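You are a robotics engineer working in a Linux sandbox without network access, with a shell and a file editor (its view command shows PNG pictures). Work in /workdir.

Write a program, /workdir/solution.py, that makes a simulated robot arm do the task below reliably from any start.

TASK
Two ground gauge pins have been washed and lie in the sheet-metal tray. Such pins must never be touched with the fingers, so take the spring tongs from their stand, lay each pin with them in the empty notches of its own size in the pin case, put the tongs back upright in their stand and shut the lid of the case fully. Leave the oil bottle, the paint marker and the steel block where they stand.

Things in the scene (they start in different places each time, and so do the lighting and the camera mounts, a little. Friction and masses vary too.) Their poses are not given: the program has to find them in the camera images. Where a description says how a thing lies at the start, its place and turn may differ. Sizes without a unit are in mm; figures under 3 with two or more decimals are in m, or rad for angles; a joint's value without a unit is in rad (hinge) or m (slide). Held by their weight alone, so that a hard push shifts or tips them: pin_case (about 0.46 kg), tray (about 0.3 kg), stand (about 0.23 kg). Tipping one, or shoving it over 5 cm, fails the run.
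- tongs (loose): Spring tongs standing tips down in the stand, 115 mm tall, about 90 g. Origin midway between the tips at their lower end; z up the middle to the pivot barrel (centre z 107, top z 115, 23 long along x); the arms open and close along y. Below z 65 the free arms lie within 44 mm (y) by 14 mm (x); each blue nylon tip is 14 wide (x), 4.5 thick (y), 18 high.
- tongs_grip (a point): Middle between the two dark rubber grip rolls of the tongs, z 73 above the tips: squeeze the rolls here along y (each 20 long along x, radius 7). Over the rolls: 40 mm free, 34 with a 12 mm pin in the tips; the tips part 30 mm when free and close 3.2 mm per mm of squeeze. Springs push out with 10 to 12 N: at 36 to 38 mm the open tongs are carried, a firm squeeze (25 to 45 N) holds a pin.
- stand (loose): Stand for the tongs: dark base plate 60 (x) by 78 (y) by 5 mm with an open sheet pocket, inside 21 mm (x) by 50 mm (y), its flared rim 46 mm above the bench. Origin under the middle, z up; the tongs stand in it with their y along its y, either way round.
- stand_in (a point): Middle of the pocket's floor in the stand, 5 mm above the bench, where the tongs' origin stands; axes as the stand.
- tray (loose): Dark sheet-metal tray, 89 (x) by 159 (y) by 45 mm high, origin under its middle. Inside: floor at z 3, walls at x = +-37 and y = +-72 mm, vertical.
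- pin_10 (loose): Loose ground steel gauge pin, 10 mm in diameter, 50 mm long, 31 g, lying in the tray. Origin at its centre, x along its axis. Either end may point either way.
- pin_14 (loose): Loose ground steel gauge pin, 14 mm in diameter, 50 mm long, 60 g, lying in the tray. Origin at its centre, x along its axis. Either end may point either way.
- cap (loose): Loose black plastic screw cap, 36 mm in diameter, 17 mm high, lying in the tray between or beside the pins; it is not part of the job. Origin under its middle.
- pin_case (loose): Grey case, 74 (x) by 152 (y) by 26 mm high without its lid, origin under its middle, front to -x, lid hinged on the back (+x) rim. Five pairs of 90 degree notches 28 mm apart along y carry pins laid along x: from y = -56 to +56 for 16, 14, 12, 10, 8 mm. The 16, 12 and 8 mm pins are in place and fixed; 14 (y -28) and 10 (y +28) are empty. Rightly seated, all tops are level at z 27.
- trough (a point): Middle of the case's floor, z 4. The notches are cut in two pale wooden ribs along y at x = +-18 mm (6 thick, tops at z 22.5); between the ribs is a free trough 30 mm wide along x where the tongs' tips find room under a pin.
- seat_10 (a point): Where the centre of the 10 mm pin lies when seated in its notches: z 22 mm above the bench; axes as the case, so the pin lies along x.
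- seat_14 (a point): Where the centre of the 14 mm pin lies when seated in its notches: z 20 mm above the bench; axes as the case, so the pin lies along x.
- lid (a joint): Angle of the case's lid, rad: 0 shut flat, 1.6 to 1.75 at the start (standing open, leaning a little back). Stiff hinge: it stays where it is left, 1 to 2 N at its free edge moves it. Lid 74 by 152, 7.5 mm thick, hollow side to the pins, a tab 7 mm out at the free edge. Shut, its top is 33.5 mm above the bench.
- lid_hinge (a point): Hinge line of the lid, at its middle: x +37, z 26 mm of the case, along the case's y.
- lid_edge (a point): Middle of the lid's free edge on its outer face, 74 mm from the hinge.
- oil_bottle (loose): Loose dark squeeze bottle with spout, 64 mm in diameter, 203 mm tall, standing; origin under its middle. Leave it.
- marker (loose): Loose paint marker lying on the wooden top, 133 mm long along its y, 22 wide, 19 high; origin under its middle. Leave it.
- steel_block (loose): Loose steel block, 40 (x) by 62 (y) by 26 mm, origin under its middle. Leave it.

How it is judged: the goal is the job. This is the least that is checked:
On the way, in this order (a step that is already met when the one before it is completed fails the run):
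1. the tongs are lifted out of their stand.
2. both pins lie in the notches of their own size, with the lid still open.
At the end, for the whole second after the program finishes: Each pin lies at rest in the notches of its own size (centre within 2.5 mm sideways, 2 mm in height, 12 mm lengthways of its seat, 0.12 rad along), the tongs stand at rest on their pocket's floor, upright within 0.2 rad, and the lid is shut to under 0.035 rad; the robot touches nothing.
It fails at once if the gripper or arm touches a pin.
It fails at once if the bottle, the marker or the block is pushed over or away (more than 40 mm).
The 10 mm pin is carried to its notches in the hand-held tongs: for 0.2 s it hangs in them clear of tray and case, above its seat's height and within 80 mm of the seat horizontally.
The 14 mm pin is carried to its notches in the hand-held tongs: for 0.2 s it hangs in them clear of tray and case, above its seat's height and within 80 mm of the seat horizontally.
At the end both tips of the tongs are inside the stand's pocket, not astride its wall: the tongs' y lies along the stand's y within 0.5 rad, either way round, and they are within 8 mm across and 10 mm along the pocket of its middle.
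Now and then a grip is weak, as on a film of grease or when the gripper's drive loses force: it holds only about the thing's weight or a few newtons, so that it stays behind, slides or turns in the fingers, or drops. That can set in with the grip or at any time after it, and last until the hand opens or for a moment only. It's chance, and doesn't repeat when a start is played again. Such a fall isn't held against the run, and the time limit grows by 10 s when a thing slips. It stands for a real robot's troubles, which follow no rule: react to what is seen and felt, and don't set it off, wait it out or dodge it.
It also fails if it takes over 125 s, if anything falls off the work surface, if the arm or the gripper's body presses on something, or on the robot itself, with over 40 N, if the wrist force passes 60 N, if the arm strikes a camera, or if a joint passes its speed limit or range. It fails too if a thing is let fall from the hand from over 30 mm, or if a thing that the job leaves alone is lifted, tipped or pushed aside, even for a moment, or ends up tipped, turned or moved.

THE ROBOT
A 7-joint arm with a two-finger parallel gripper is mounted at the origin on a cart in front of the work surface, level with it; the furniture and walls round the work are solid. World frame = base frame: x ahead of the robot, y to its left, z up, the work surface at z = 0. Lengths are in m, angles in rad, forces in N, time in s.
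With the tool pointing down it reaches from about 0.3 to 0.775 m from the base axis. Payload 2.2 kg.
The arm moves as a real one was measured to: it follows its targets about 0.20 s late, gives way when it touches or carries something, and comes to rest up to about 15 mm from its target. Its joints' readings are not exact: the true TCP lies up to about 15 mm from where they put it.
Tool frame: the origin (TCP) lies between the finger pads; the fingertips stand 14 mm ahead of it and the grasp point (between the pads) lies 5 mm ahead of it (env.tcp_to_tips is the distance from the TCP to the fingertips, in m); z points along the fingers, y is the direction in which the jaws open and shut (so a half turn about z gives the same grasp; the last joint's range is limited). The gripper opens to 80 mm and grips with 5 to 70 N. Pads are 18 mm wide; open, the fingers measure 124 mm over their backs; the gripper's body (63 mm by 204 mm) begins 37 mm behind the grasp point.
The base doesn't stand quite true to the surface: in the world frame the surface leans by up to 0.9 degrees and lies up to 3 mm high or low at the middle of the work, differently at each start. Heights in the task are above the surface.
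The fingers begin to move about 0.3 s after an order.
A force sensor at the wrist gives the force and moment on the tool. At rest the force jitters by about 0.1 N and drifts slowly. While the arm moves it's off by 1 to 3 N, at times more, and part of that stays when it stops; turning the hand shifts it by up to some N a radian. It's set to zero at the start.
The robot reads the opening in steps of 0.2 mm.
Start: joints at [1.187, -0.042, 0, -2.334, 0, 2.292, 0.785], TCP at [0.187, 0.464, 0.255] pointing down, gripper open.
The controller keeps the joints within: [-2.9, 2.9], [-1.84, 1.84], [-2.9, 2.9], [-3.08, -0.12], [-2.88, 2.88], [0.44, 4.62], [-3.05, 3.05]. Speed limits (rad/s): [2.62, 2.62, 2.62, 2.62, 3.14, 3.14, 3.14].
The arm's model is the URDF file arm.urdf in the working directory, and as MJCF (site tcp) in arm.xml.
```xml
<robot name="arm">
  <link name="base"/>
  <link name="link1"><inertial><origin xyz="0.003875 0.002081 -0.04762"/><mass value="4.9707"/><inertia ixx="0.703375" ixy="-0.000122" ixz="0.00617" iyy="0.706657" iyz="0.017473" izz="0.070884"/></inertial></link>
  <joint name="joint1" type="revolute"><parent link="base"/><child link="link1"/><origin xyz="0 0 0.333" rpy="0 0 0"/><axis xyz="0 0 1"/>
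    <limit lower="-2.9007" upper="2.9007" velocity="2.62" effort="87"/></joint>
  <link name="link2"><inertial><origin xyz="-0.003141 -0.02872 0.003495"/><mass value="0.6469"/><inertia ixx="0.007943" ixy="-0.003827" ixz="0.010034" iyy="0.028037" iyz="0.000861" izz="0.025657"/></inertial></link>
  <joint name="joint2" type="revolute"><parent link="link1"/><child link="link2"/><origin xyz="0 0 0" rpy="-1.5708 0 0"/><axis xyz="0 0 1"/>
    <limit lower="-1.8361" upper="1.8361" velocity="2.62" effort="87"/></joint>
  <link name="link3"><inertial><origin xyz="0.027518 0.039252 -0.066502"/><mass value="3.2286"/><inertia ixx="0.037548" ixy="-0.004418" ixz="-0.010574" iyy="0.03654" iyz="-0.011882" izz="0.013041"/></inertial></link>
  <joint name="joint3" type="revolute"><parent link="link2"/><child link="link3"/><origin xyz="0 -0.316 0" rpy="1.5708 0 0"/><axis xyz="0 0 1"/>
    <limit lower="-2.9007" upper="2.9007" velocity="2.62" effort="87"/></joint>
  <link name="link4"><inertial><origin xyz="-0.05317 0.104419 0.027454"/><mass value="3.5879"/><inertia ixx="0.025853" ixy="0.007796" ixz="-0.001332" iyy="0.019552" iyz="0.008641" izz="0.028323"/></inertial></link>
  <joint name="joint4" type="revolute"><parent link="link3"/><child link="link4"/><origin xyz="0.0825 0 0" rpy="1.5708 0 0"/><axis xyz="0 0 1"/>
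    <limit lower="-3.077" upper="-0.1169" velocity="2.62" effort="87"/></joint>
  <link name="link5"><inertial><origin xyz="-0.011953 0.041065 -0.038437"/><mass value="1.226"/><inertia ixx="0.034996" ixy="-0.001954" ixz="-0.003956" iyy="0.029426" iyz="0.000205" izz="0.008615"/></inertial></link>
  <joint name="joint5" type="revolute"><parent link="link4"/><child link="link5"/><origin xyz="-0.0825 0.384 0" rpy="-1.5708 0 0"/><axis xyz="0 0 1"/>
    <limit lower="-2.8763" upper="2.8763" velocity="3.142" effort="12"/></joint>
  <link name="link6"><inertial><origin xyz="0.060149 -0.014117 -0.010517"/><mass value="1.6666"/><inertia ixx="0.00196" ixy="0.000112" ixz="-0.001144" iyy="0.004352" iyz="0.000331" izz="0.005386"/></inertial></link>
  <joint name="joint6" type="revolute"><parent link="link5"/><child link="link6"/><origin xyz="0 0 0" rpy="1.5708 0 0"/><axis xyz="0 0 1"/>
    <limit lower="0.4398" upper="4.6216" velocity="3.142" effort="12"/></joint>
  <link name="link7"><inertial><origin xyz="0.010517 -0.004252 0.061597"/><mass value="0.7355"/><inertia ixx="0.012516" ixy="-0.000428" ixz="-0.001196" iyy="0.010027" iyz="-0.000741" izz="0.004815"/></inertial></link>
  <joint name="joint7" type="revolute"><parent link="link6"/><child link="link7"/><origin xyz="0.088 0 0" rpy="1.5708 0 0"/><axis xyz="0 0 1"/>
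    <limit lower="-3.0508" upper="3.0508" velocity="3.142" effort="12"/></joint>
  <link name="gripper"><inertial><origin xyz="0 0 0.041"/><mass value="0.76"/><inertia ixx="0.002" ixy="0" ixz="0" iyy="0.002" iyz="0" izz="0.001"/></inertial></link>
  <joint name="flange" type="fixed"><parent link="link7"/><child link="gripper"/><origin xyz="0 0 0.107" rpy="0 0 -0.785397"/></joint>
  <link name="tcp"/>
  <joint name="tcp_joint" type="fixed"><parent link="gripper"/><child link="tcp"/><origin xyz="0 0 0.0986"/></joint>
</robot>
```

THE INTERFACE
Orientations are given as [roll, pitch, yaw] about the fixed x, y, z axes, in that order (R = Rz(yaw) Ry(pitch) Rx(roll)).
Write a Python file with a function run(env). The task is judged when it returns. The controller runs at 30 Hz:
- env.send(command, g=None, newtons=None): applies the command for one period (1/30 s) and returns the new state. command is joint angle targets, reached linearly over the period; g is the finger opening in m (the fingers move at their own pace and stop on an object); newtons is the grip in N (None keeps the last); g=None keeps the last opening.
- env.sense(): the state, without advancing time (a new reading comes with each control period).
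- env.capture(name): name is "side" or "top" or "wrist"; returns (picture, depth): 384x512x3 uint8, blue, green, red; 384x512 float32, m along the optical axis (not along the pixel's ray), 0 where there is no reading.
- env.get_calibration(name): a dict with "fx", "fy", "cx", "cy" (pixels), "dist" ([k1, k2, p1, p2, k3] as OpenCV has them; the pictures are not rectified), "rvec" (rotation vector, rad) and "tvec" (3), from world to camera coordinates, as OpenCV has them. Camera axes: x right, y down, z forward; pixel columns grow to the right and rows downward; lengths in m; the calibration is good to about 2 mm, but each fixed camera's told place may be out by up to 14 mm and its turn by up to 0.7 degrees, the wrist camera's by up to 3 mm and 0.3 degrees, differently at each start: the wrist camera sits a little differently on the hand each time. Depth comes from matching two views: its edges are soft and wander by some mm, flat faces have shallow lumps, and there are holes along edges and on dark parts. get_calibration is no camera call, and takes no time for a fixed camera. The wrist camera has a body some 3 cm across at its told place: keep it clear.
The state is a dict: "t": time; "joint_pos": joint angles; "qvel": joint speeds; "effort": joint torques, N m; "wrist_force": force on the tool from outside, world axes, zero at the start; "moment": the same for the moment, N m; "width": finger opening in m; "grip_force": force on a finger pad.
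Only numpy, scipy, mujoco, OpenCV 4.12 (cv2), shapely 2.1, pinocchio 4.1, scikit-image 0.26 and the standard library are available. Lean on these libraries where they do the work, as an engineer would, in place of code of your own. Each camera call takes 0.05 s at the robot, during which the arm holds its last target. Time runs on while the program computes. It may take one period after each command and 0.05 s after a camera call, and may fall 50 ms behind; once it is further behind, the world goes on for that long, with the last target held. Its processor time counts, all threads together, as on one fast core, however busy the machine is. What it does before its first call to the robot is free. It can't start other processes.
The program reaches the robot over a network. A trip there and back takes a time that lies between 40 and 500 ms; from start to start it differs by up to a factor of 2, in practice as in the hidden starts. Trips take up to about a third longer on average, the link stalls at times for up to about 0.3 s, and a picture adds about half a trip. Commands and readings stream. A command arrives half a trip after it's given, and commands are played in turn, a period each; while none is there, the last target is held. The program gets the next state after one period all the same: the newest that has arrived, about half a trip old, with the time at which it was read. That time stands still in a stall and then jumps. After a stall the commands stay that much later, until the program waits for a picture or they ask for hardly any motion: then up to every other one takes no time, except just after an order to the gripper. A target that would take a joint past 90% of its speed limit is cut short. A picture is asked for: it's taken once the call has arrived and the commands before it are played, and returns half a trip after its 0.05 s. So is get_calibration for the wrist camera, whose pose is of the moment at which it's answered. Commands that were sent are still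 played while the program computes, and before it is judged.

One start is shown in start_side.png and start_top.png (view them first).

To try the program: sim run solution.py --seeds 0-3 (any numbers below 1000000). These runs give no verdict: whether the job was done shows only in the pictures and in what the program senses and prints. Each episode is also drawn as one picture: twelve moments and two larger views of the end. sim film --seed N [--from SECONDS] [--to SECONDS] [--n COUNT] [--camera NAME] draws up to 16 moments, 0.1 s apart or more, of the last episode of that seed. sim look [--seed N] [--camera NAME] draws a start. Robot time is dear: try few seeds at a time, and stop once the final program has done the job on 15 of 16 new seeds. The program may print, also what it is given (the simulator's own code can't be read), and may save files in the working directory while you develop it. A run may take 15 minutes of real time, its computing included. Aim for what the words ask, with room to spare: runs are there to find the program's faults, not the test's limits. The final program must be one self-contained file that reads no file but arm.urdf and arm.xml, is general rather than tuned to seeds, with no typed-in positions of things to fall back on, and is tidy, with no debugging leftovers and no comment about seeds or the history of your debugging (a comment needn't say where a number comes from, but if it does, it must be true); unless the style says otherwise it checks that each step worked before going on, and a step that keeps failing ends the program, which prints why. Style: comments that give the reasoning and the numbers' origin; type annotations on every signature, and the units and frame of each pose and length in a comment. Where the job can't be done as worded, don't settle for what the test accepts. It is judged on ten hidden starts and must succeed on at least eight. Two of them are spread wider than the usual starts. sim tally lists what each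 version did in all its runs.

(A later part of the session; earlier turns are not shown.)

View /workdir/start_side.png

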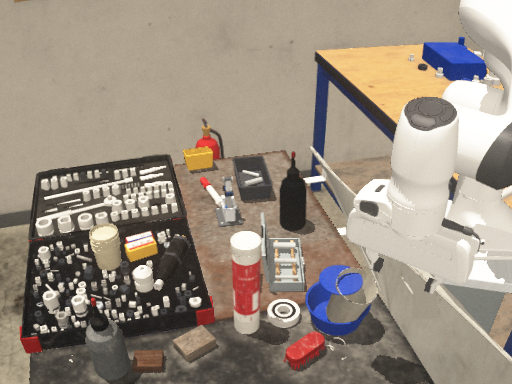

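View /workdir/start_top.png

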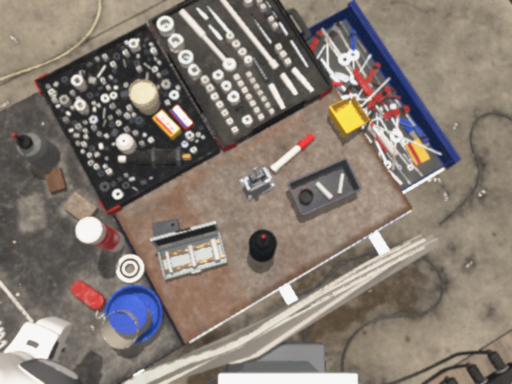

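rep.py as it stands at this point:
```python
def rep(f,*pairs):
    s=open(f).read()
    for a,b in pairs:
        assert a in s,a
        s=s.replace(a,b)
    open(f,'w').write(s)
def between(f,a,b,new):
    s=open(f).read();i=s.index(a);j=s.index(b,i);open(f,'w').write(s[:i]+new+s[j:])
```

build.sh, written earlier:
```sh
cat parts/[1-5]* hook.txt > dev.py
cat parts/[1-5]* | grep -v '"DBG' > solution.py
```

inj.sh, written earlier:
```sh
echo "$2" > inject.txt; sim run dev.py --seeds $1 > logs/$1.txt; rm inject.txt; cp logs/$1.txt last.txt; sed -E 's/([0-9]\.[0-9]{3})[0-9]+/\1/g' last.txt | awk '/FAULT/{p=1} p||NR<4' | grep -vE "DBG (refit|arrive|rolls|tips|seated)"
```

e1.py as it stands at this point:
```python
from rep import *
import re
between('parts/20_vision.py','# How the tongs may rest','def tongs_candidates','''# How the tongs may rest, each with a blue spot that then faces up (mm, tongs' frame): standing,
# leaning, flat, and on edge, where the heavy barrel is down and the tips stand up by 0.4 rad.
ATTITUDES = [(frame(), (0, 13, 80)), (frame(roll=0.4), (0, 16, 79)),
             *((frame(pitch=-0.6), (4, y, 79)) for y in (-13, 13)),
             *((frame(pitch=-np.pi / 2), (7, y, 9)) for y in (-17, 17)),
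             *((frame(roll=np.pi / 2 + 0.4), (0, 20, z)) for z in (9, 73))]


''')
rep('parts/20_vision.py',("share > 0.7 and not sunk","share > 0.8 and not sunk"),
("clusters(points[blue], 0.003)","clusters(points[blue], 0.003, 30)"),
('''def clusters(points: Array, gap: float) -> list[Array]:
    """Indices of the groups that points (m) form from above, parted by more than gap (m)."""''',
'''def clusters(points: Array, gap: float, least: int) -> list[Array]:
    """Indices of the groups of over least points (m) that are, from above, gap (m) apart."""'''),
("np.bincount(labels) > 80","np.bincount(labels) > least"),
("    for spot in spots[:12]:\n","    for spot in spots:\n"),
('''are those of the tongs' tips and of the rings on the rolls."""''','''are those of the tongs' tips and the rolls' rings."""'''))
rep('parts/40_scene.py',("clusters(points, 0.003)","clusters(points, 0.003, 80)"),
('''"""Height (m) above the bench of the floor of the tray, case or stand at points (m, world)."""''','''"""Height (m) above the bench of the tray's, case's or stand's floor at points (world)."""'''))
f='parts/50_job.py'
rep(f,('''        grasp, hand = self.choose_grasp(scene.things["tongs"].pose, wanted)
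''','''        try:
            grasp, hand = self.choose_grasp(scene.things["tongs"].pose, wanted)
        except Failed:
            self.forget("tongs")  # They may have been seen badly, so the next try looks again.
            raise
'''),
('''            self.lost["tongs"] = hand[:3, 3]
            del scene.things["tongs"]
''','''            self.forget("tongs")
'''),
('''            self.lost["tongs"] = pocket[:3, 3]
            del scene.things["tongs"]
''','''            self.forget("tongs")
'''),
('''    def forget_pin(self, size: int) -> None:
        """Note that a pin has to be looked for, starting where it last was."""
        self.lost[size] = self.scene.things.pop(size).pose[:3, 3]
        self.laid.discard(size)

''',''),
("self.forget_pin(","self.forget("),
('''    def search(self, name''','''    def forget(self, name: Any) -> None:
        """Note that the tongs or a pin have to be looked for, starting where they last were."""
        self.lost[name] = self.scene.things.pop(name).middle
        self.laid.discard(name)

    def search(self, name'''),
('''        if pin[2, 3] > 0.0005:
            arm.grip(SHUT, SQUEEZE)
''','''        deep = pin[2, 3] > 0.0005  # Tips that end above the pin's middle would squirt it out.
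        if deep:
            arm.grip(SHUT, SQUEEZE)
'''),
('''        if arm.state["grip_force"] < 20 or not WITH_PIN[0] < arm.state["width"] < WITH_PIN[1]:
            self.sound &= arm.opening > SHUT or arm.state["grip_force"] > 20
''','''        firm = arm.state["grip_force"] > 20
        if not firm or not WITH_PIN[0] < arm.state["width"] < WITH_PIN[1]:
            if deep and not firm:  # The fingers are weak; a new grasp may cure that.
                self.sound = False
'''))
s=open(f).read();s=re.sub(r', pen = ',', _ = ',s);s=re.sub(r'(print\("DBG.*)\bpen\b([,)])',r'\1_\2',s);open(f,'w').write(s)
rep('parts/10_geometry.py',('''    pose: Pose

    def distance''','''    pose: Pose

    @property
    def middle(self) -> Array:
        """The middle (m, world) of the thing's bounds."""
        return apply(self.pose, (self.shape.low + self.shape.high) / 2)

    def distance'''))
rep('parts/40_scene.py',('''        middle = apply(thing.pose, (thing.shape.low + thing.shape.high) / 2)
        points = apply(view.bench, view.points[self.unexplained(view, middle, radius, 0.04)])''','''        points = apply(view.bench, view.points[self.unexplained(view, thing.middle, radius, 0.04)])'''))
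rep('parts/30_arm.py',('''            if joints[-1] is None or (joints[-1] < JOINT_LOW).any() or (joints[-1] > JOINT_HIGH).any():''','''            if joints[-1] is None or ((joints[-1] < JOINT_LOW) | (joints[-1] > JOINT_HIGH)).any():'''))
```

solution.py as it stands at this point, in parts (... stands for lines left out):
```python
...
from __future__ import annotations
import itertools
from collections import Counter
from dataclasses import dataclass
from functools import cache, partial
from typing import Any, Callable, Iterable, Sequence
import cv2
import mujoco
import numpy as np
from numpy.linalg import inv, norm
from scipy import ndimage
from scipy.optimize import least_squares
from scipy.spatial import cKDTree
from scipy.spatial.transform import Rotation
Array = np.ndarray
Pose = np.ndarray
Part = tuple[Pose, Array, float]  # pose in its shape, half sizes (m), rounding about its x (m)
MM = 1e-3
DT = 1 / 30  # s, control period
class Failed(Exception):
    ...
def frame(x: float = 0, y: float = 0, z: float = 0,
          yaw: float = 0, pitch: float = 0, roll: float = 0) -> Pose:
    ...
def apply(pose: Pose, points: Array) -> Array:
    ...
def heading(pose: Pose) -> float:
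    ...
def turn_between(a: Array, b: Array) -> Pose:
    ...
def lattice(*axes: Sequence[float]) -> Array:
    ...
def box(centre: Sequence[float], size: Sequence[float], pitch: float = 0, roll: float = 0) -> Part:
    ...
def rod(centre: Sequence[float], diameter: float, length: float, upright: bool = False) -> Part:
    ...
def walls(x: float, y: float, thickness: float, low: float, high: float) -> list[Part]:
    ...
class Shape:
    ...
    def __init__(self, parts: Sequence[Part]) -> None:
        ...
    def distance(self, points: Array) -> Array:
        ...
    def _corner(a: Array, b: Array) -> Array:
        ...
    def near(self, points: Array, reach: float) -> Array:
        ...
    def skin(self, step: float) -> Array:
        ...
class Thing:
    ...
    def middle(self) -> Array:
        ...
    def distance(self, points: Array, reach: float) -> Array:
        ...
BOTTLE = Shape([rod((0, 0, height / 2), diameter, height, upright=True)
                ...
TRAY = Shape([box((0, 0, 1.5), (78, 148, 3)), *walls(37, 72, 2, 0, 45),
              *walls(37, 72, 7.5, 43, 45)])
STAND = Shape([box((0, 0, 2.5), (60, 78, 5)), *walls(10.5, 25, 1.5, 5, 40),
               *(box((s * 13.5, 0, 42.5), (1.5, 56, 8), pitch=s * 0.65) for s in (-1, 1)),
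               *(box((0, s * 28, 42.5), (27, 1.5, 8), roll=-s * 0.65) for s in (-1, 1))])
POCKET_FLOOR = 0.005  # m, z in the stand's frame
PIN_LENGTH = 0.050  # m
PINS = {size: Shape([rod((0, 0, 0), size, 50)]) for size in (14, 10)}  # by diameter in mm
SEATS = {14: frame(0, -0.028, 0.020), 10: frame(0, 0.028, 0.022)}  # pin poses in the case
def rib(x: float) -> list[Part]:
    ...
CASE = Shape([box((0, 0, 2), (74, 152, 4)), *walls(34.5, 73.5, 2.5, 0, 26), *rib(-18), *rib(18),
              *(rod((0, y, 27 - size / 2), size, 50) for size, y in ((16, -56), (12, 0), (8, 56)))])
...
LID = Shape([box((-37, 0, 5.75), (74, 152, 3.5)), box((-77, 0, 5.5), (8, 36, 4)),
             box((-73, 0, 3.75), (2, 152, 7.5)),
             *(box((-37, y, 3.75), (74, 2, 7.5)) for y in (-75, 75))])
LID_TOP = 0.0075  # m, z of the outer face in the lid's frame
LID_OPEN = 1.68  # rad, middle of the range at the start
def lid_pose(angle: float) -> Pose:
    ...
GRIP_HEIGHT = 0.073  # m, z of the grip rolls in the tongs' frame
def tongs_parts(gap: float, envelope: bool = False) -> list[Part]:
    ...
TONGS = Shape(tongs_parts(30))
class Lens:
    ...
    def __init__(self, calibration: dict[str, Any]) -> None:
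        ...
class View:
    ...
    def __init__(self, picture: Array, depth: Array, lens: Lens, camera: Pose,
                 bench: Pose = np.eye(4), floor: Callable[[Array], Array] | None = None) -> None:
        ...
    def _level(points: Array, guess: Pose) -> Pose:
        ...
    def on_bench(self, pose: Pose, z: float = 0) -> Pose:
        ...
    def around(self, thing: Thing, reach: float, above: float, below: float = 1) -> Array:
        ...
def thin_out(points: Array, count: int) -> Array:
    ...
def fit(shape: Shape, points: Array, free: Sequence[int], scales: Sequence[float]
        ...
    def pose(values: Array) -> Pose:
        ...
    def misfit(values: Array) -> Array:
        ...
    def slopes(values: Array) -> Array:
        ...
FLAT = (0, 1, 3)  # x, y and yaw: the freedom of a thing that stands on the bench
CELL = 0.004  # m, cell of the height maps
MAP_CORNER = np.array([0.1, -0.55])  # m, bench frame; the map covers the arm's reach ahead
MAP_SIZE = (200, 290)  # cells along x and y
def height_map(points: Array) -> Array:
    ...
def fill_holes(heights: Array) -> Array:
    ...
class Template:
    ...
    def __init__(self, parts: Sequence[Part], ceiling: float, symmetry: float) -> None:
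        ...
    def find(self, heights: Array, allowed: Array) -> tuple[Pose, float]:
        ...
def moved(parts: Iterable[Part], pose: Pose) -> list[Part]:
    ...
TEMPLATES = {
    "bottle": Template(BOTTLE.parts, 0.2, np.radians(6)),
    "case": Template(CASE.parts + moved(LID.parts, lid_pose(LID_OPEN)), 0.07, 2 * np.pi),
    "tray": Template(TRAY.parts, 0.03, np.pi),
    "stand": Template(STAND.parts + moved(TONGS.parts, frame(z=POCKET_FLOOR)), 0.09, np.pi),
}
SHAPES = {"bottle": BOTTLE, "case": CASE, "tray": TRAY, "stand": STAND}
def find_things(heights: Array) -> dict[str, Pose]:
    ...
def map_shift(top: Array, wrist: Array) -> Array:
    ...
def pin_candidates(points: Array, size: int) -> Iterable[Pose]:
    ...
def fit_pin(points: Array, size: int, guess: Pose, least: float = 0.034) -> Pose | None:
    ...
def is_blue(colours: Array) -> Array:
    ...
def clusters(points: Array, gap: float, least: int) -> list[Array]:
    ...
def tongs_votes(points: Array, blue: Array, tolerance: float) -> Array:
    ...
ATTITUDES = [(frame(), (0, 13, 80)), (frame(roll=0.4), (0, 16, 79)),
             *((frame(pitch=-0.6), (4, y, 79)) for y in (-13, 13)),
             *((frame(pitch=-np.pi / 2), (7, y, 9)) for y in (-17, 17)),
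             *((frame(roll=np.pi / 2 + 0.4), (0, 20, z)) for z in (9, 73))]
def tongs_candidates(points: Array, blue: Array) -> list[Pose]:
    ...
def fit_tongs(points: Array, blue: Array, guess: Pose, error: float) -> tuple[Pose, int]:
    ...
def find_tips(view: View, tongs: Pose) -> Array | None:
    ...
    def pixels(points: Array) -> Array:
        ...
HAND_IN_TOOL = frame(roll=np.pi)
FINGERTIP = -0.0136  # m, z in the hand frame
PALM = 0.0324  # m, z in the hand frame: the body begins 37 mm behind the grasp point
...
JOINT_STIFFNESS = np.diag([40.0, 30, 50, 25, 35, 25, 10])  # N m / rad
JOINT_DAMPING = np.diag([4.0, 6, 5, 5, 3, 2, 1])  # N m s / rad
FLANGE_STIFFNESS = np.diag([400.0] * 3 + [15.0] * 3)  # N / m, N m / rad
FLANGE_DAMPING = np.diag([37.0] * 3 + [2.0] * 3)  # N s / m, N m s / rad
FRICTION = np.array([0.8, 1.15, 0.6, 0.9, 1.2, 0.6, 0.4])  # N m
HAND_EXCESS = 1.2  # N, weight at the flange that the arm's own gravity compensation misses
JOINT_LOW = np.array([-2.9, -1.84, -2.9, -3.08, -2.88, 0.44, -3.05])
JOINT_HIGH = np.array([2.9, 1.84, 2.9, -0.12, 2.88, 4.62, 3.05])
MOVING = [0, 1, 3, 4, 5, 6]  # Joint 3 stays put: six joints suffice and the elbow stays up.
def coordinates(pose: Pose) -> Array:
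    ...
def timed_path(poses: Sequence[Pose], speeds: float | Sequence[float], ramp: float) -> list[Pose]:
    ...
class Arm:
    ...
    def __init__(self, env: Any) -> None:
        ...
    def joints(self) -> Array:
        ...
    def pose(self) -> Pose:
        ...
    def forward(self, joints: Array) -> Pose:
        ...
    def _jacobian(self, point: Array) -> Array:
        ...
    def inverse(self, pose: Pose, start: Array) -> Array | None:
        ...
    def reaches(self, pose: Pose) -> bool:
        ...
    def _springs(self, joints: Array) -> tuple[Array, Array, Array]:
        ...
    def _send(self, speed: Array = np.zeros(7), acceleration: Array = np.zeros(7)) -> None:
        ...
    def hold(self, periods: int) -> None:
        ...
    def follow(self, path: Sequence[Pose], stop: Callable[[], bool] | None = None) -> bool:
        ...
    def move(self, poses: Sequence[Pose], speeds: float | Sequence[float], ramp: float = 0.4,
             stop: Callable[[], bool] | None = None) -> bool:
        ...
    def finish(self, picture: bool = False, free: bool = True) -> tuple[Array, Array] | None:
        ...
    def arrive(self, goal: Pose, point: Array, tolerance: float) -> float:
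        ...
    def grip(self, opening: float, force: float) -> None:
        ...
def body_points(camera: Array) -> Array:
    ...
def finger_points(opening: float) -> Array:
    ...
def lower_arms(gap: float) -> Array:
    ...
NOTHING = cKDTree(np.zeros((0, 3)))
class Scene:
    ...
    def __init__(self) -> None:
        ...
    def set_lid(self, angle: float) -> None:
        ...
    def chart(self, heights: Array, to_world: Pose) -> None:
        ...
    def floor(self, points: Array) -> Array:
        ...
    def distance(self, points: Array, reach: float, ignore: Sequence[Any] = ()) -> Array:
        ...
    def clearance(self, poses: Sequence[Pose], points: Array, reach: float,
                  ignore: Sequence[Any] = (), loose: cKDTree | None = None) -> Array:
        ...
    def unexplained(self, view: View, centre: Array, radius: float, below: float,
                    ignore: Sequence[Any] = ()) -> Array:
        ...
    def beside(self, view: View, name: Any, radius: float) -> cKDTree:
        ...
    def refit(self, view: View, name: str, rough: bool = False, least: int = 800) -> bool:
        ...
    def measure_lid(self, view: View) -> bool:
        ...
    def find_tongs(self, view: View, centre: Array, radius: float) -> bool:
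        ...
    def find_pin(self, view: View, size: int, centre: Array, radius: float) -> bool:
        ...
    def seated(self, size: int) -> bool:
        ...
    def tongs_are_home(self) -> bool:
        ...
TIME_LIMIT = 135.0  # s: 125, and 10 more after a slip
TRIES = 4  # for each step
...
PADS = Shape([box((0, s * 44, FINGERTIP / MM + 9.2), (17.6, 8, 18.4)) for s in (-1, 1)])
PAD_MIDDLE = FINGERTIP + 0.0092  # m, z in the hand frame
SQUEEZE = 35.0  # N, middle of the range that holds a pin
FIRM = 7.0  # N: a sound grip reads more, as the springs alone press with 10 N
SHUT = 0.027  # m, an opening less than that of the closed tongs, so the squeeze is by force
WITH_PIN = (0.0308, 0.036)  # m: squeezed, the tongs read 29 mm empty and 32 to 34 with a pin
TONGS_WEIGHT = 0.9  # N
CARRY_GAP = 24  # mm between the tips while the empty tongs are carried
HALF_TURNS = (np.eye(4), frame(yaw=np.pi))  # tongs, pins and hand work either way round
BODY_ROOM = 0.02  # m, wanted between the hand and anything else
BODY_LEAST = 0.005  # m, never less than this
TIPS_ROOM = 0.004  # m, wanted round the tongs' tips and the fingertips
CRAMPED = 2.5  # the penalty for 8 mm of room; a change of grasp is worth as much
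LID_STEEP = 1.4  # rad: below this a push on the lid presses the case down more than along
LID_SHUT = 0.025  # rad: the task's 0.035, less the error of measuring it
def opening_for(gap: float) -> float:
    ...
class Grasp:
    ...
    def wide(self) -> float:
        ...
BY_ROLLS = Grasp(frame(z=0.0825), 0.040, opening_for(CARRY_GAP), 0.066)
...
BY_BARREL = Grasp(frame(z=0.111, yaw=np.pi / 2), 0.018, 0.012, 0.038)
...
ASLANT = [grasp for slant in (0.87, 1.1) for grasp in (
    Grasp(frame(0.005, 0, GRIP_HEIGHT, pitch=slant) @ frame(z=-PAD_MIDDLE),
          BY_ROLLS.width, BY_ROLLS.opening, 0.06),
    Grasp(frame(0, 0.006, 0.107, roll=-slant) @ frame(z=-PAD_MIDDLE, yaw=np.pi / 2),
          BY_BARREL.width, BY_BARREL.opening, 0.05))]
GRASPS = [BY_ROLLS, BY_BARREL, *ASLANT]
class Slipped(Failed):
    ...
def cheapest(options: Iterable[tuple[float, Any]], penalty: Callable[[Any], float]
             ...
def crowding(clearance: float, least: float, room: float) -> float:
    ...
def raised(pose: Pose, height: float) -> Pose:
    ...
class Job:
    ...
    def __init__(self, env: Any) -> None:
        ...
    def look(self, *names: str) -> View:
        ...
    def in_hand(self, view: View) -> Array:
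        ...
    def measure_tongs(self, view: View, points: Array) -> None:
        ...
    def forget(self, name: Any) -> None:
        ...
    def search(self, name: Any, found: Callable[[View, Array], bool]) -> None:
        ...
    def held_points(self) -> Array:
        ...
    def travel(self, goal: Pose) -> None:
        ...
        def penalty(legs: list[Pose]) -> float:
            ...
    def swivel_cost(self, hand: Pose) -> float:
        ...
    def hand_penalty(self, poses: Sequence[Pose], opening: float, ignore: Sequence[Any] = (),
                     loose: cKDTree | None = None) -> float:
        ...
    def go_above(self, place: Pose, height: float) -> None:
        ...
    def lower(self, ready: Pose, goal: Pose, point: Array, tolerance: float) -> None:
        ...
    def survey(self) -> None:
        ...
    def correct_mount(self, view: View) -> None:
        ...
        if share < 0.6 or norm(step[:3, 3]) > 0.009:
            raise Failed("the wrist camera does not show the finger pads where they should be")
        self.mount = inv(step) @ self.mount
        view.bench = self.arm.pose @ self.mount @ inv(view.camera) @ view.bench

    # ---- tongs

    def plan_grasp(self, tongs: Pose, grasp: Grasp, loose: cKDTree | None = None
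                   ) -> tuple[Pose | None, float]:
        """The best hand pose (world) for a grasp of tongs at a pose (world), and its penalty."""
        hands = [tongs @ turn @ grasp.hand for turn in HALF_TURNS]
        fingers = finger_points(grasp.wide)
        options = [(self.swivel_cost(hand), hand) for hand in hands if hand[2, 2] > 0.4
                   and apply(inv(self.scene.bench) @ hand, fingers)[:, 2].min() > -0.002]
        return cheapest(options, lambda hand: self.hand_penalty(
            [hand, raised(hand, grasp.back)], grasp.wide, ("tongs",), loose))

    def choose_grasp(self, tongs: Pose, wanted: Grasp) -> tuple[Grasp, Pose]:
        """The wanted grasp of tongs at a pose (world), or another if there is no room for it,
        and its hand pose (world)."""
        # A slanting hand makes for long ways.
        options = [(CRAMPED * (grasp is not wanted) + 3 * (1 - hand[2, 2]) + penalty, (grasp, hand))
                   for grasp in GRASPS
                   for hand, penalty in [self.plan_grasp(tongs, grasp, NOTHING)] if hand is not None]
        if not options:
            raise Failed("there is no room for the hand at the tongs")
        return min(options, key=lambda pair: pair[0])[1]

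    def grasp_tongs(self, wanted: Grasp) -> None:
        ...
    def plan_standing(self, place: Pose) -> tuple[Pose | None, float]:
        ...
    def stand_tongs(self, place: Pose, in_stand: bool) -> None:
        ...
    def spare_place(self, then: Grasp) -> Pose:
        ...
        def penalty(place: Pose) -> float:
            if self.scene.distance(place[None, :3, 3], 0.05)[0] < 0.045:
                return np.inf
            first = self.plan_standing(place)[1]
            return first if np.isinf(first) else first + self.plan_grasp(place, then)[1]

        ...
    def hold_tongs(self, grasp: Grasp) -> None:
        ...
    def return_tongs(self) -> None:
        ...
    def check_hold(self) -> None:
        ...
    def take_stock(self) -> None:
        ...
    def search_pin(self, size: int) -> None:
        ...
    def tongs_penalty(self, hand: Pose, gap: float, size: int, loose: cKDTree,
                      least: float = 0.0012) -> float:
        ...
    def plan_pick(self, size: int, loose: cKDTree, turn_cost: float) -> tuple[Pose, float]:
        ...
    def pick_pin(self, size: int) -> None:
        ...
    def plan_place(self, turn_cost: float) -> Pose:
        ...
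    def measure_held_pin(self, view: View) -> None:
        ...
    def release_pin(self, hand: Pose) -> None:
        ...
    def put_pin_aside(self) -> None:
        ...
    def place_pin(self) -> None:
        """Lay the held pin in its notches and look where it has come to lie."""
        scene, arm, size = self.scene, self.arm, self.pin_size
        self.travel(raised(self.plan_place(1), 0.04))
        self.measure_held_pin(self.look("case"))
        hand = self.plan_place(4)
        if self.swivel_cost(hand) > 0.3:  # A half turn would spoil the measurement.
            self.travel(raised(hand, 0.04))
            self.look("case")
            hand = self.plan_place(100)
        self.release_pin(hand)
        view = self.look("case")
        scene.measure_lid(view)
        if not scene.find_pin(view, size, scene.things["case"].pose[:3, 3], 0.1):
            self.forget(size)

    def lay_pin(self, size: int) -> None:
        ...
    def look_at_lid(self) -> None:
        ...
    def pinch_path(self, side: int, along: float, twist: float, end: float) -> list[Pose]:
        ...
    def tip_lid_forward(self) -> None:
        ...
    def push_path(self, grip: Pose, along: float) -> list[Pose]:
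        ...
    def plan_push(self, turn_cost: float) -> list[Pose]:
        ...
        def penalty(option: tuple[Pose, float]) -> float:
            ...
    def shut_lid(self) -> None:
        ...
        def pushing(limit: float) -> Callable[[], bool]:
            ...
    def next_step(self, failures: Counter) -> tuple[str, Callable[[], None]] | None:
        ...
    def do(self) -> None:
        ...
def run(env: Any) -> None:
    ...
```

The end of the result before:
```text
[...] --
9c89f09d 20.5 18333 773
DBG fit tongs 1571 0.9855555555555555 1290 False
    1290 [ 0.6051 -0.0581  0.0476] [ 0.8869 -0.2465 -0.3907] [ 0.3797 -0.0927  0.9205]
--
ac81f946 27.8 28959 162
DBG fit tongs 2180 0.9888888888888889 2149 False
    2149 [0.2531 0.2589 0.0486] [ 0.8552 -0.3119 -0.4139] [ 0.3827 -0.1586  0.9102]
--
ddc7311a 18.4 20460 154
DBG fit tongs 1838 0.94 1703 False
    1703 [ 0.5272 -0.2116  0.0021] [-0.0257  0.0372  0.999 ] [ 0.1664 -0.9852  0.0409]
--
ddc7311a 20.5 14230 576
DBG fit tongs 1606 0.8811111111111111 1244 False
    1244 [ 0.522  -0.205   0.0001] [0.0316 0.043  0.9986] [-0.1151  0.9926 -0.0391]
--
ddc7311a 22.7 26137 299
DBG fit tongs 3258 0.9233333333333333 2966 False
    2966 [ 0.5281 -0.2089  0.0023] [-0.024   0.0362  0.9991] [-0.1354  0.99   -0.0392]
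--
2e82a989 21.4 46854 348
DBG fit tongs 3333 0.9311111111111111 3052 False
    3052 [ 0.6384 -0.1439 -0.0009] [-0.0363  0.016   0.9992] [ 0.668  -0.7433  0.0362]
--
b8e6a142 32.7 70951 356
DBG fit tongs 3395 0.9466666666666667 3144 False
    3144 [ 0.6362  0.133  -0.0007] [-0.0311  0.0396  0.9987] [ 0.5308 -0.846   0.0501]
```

```bash
cd /workdir && sed -n 1356p solution.py; cat > e1.py <<'E'
from rep import *
f='parts/50_job.py'
rep(f,("scene, arm, size = self.scene, self.arm, self.pin_size\n        self.travel(raised(self.plan_place(1)","scene, size = self.scene, self.pin_size\n        self.travel(raised(self.plan_place(1)"),
('''                   for grasp in GRASPS
                   for hand, penalty in [self.plan_grasp(tongs, grasp, NOTHING)] if hand is not None]''','''                   for grasp in GRASPS
                   for hand, penalty in [self.plan_grasp(tongs, grasp)] if hand is not None]'''),
('''    def plan_grasp(self, tongs: Pose, grasp: Grasp, loose: cKDTree | None = None
                   ) -> tuple[Pose | None, float]:''','''    def plan_grasp(self, tongs: Pose, grasp: Grasp, loose: cKDTree | None = NOTHING
                   ) -> tuple[Pose | None, float]:'''),
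("self.plan_grasp(place, then)[1]","self.plan_grasp(place, then, None)[1]"))
E
sed -n '/def clearance/,/def unexplained/p' parts/40_scene.py; python -c "
from scipy.spatial import cKDTree;import numpy as np;print(bool(cKDTree(np.zeros((0,3)))))"
```

```text
                   for hand, penalty in [self.plan_grasp(tongs, grasp, NOTHING)] if hand is not None]
    def clearance(self, poses: Sequence[Pose], points: Array, reach: float,
                  ignore: Sequence[Any] = (), loose: cKDTree | None = None) -> Array:
        """For each hand pose (world), how near points (m, hand frame) come to anything (m).

        The result is cut off at reach (m). loose points (m, world) from a close view stand in
        for the coarse clutter.
        """
        world = np.vstack([apply(pose, points) for pose in poses])
        clutter = (loose or self.clutter).query(world, distance_upper_bound=reach)[0]
        nearest = np.minimum(self.distance(world, reach, ignore), clutter)
        return nearest.reshape(len(poses), -1).min(1)

    def unexplained(self, view: View, centre: Array, radius: float, below: float,
True
```

```bash
cd /workdir && cat > e1.py <<'E'
from rep import *
f='parts/50_job.py'
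rep(f,("scene, arm, size = self.scene, self.arm, self.pin_size\n        self.travel(raised(self.plan_place(1)","scene, size = self.scene, self.pin_size\n        self.travel(raised(self.plan_place(1)"),
('''        # A slanting hand makes for long ways.
        options = [(CRAMPED * (grasp is not wanted) + 3 * (1 - hand[2, 2]) + penalty, (grasp, hand))
                   for grasp in GRASPS
                   for hand, penalty in [self.plan_grasp(tongs, grasp, NOTHING)] if hand is not None]''',
'''        plans = {grasp: self.plan_grasp(tongs, grasp, NOTHING) for grasp in GRASPS}
        # A slanting hand makes for long ways.
        options = [(CRAMPED * (grasp is not wanted) + 3 * (1 - hand[2, 2]) + penalty, (grasp, hand))
                   for grasp, (hand, penalty) in plans.items() if hand is not None]'''))
E
python e1.py; sh build.sh; python -m pyflakes solution.py; sh inj.sh 14 "('open',8,1,1.5,1.0)"
```

```text
seed 14: ran (27.95 s, 1.82 s of it while the program computed)
  peaks (forces smoothed over 0.04 s; joint_speed as a share of its limit): {'wrist_N': 2.16, 'joint_speed': 0.59}
  printed:
    12.3 FAULT open
    13.0 Trouble while trying to lay the 14 mm pin: the grip on the tongs fell to 0.0 N.
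    14.4 DBG stock False False 0.037 0.0
    16.4 DBG travel [ 0.538 -0.047  0.210  0.700 -0.008 -0.034] via [ 0.549 -0.073  0.247] ends [20. 20.] pen 0.0
    18.5 DBG fit tongs 2025 0.994 1989 False
    18.5 DBG fit tongs 3614 0.556 1477 True
    18.5 DBG fit tongs 2025 0.994 1990 False
    18.5 DBG fit tongs 1797 0.644 998 True
    18.5 DBG tongs 1990 [ 0.639 -0.058  0.009] [ 0.175 -0.984  0.002] [-0.984 -0.175  0.014] [  35.264 -118.071    9.572]
    18.5 Trouble while trying to lay the 10 mm pin: there is no room for the hand at the tongs.
    18.5 DBG travel [ 0.629 -0.124  0.213  0.7    -0.005 -0.028] via [ 0.584 -0.086  0.213] ends [20. 20.] pen 0.0
    20.4 DBG fit tongs 1561 0.67 965 True
    20.4 DBG fit tongs 1638 0.98 1579 False
    20.4 DBG fit tongs 1630 0.627 845 True
    20.4 DBG fit tongs 1533 0.64 957 False
    20.4 DBG tongs 1579 [ 0.639 -0.059  0.009] [ 0.167 -0.985  0.003] [-0.985 -0.167 -0.008] [  37.920 -115.278    9.347]
    20.4 Trouble while trying to lay the 14 mm pin: there is no room for the hand at the tongs.
    20.4 DBG travel [ 0.629 -0.124  0.212  0.699 -0.000 -0.031] via [ 0.629 -0.124  0.213] ends [20. 20.] pen 0.0
    21.9 DBG fit tongs 1698 0.985 1641 False
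    21.9 DBG fit tongs 1698 0.986 1643 False
    21.9 DBG fit tongs 1737 0.51 735 False
    21.9 DBG fit tongs 2162 0.583 1065 True
    21.9 DBG tongs 1643 [ 0.639 -0.059  0.009] [ 0.171 -0.985  0.006] [-0.985 -0.171 -0.001] [  37.111 -115.874     9.240]
    21.9 Trouble while trying to lay the 10 mm pin: there is no room for the hand at the tongs.
    21.9 DBG travel [ 0.629 -0.124  0.212  0.699 -0.000 -0.031] via [ 0.629 -0.124  0.213 ] ends [20. 20.] pen 0.0
    23.4 DBG fit tongs 1631 0.993 1568 False
    23.4 DBG fit tongs 2038 0.521 795 False
    23.4 DBG fit tongs 1631 0.993 1568 False
    23.4 DBG fit tongs 1732 0.672 947 True
    23.4 DBG tongs 1568 [ 0.639 -0.059  0.009] [ 0.171 -0.985  0.004] [-0.985 -0.171  0.001] [  36.744 -115.601    9.437]
    23.4 Trouble while trying to lay the 14 mm pin: there is no room for the hand at the tongs.
    23.4 DBG travel [ 0.629 -0.124  0.212  0.699 -0.000 -0.031] via [ 0.629 -0.124  0.212] ends [20. 20.] pen 0.0
    24.9 DBG fit tongs 1619 0.984 1547 False
    24.9 DBG fit tongs 1619 0.982 1546 False
    24.9 DBG fit tongs 1735 0.651 946 True
    24.9 DBG fit tongs 1421 0.495 605 False
    24.9 DBG tongs 1547 [ 0.639 -0.059  0.009] [ 0.164 -0.986  0.003] [-0.986 -0.164 -0.    ] [  33.134 -117.304    9.361]
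    24.9 Trouble while trying to lay the 10 mm pin: there is no room for the hand at the tongs.
    24.9 DBG travel [ 0.629  -0.124  0.212  0.699 -0.000 -0.031] via [ 0.629 -0.124  0.212] ends [20. 20.] pen 0.0
    26.3 DBG fit tongs 1630 0.988 1591 False
    26.3 DBG fit tongs 1524 0.608 908 False
    26.3 DBG fit tongs 1630 0.988 1591 False
    26.3 DBG fit tongs 1566 0.633 977 False
    26.3 DBG tongs 1591 [ 0.639 -0.059  0.009] [ 0.170 -0.985  0.005 ] [-0.985 -0.170  0.006] [  31.406 -117.415    9.218 ]
    26.3 Stopped: could not lay the 14 mm pin: there is no room for the hand at the tongs.
    DUMP 9c89f09d
seed 14 drawn, picture: /workdir/pics/film_51_14.png
1 run
```

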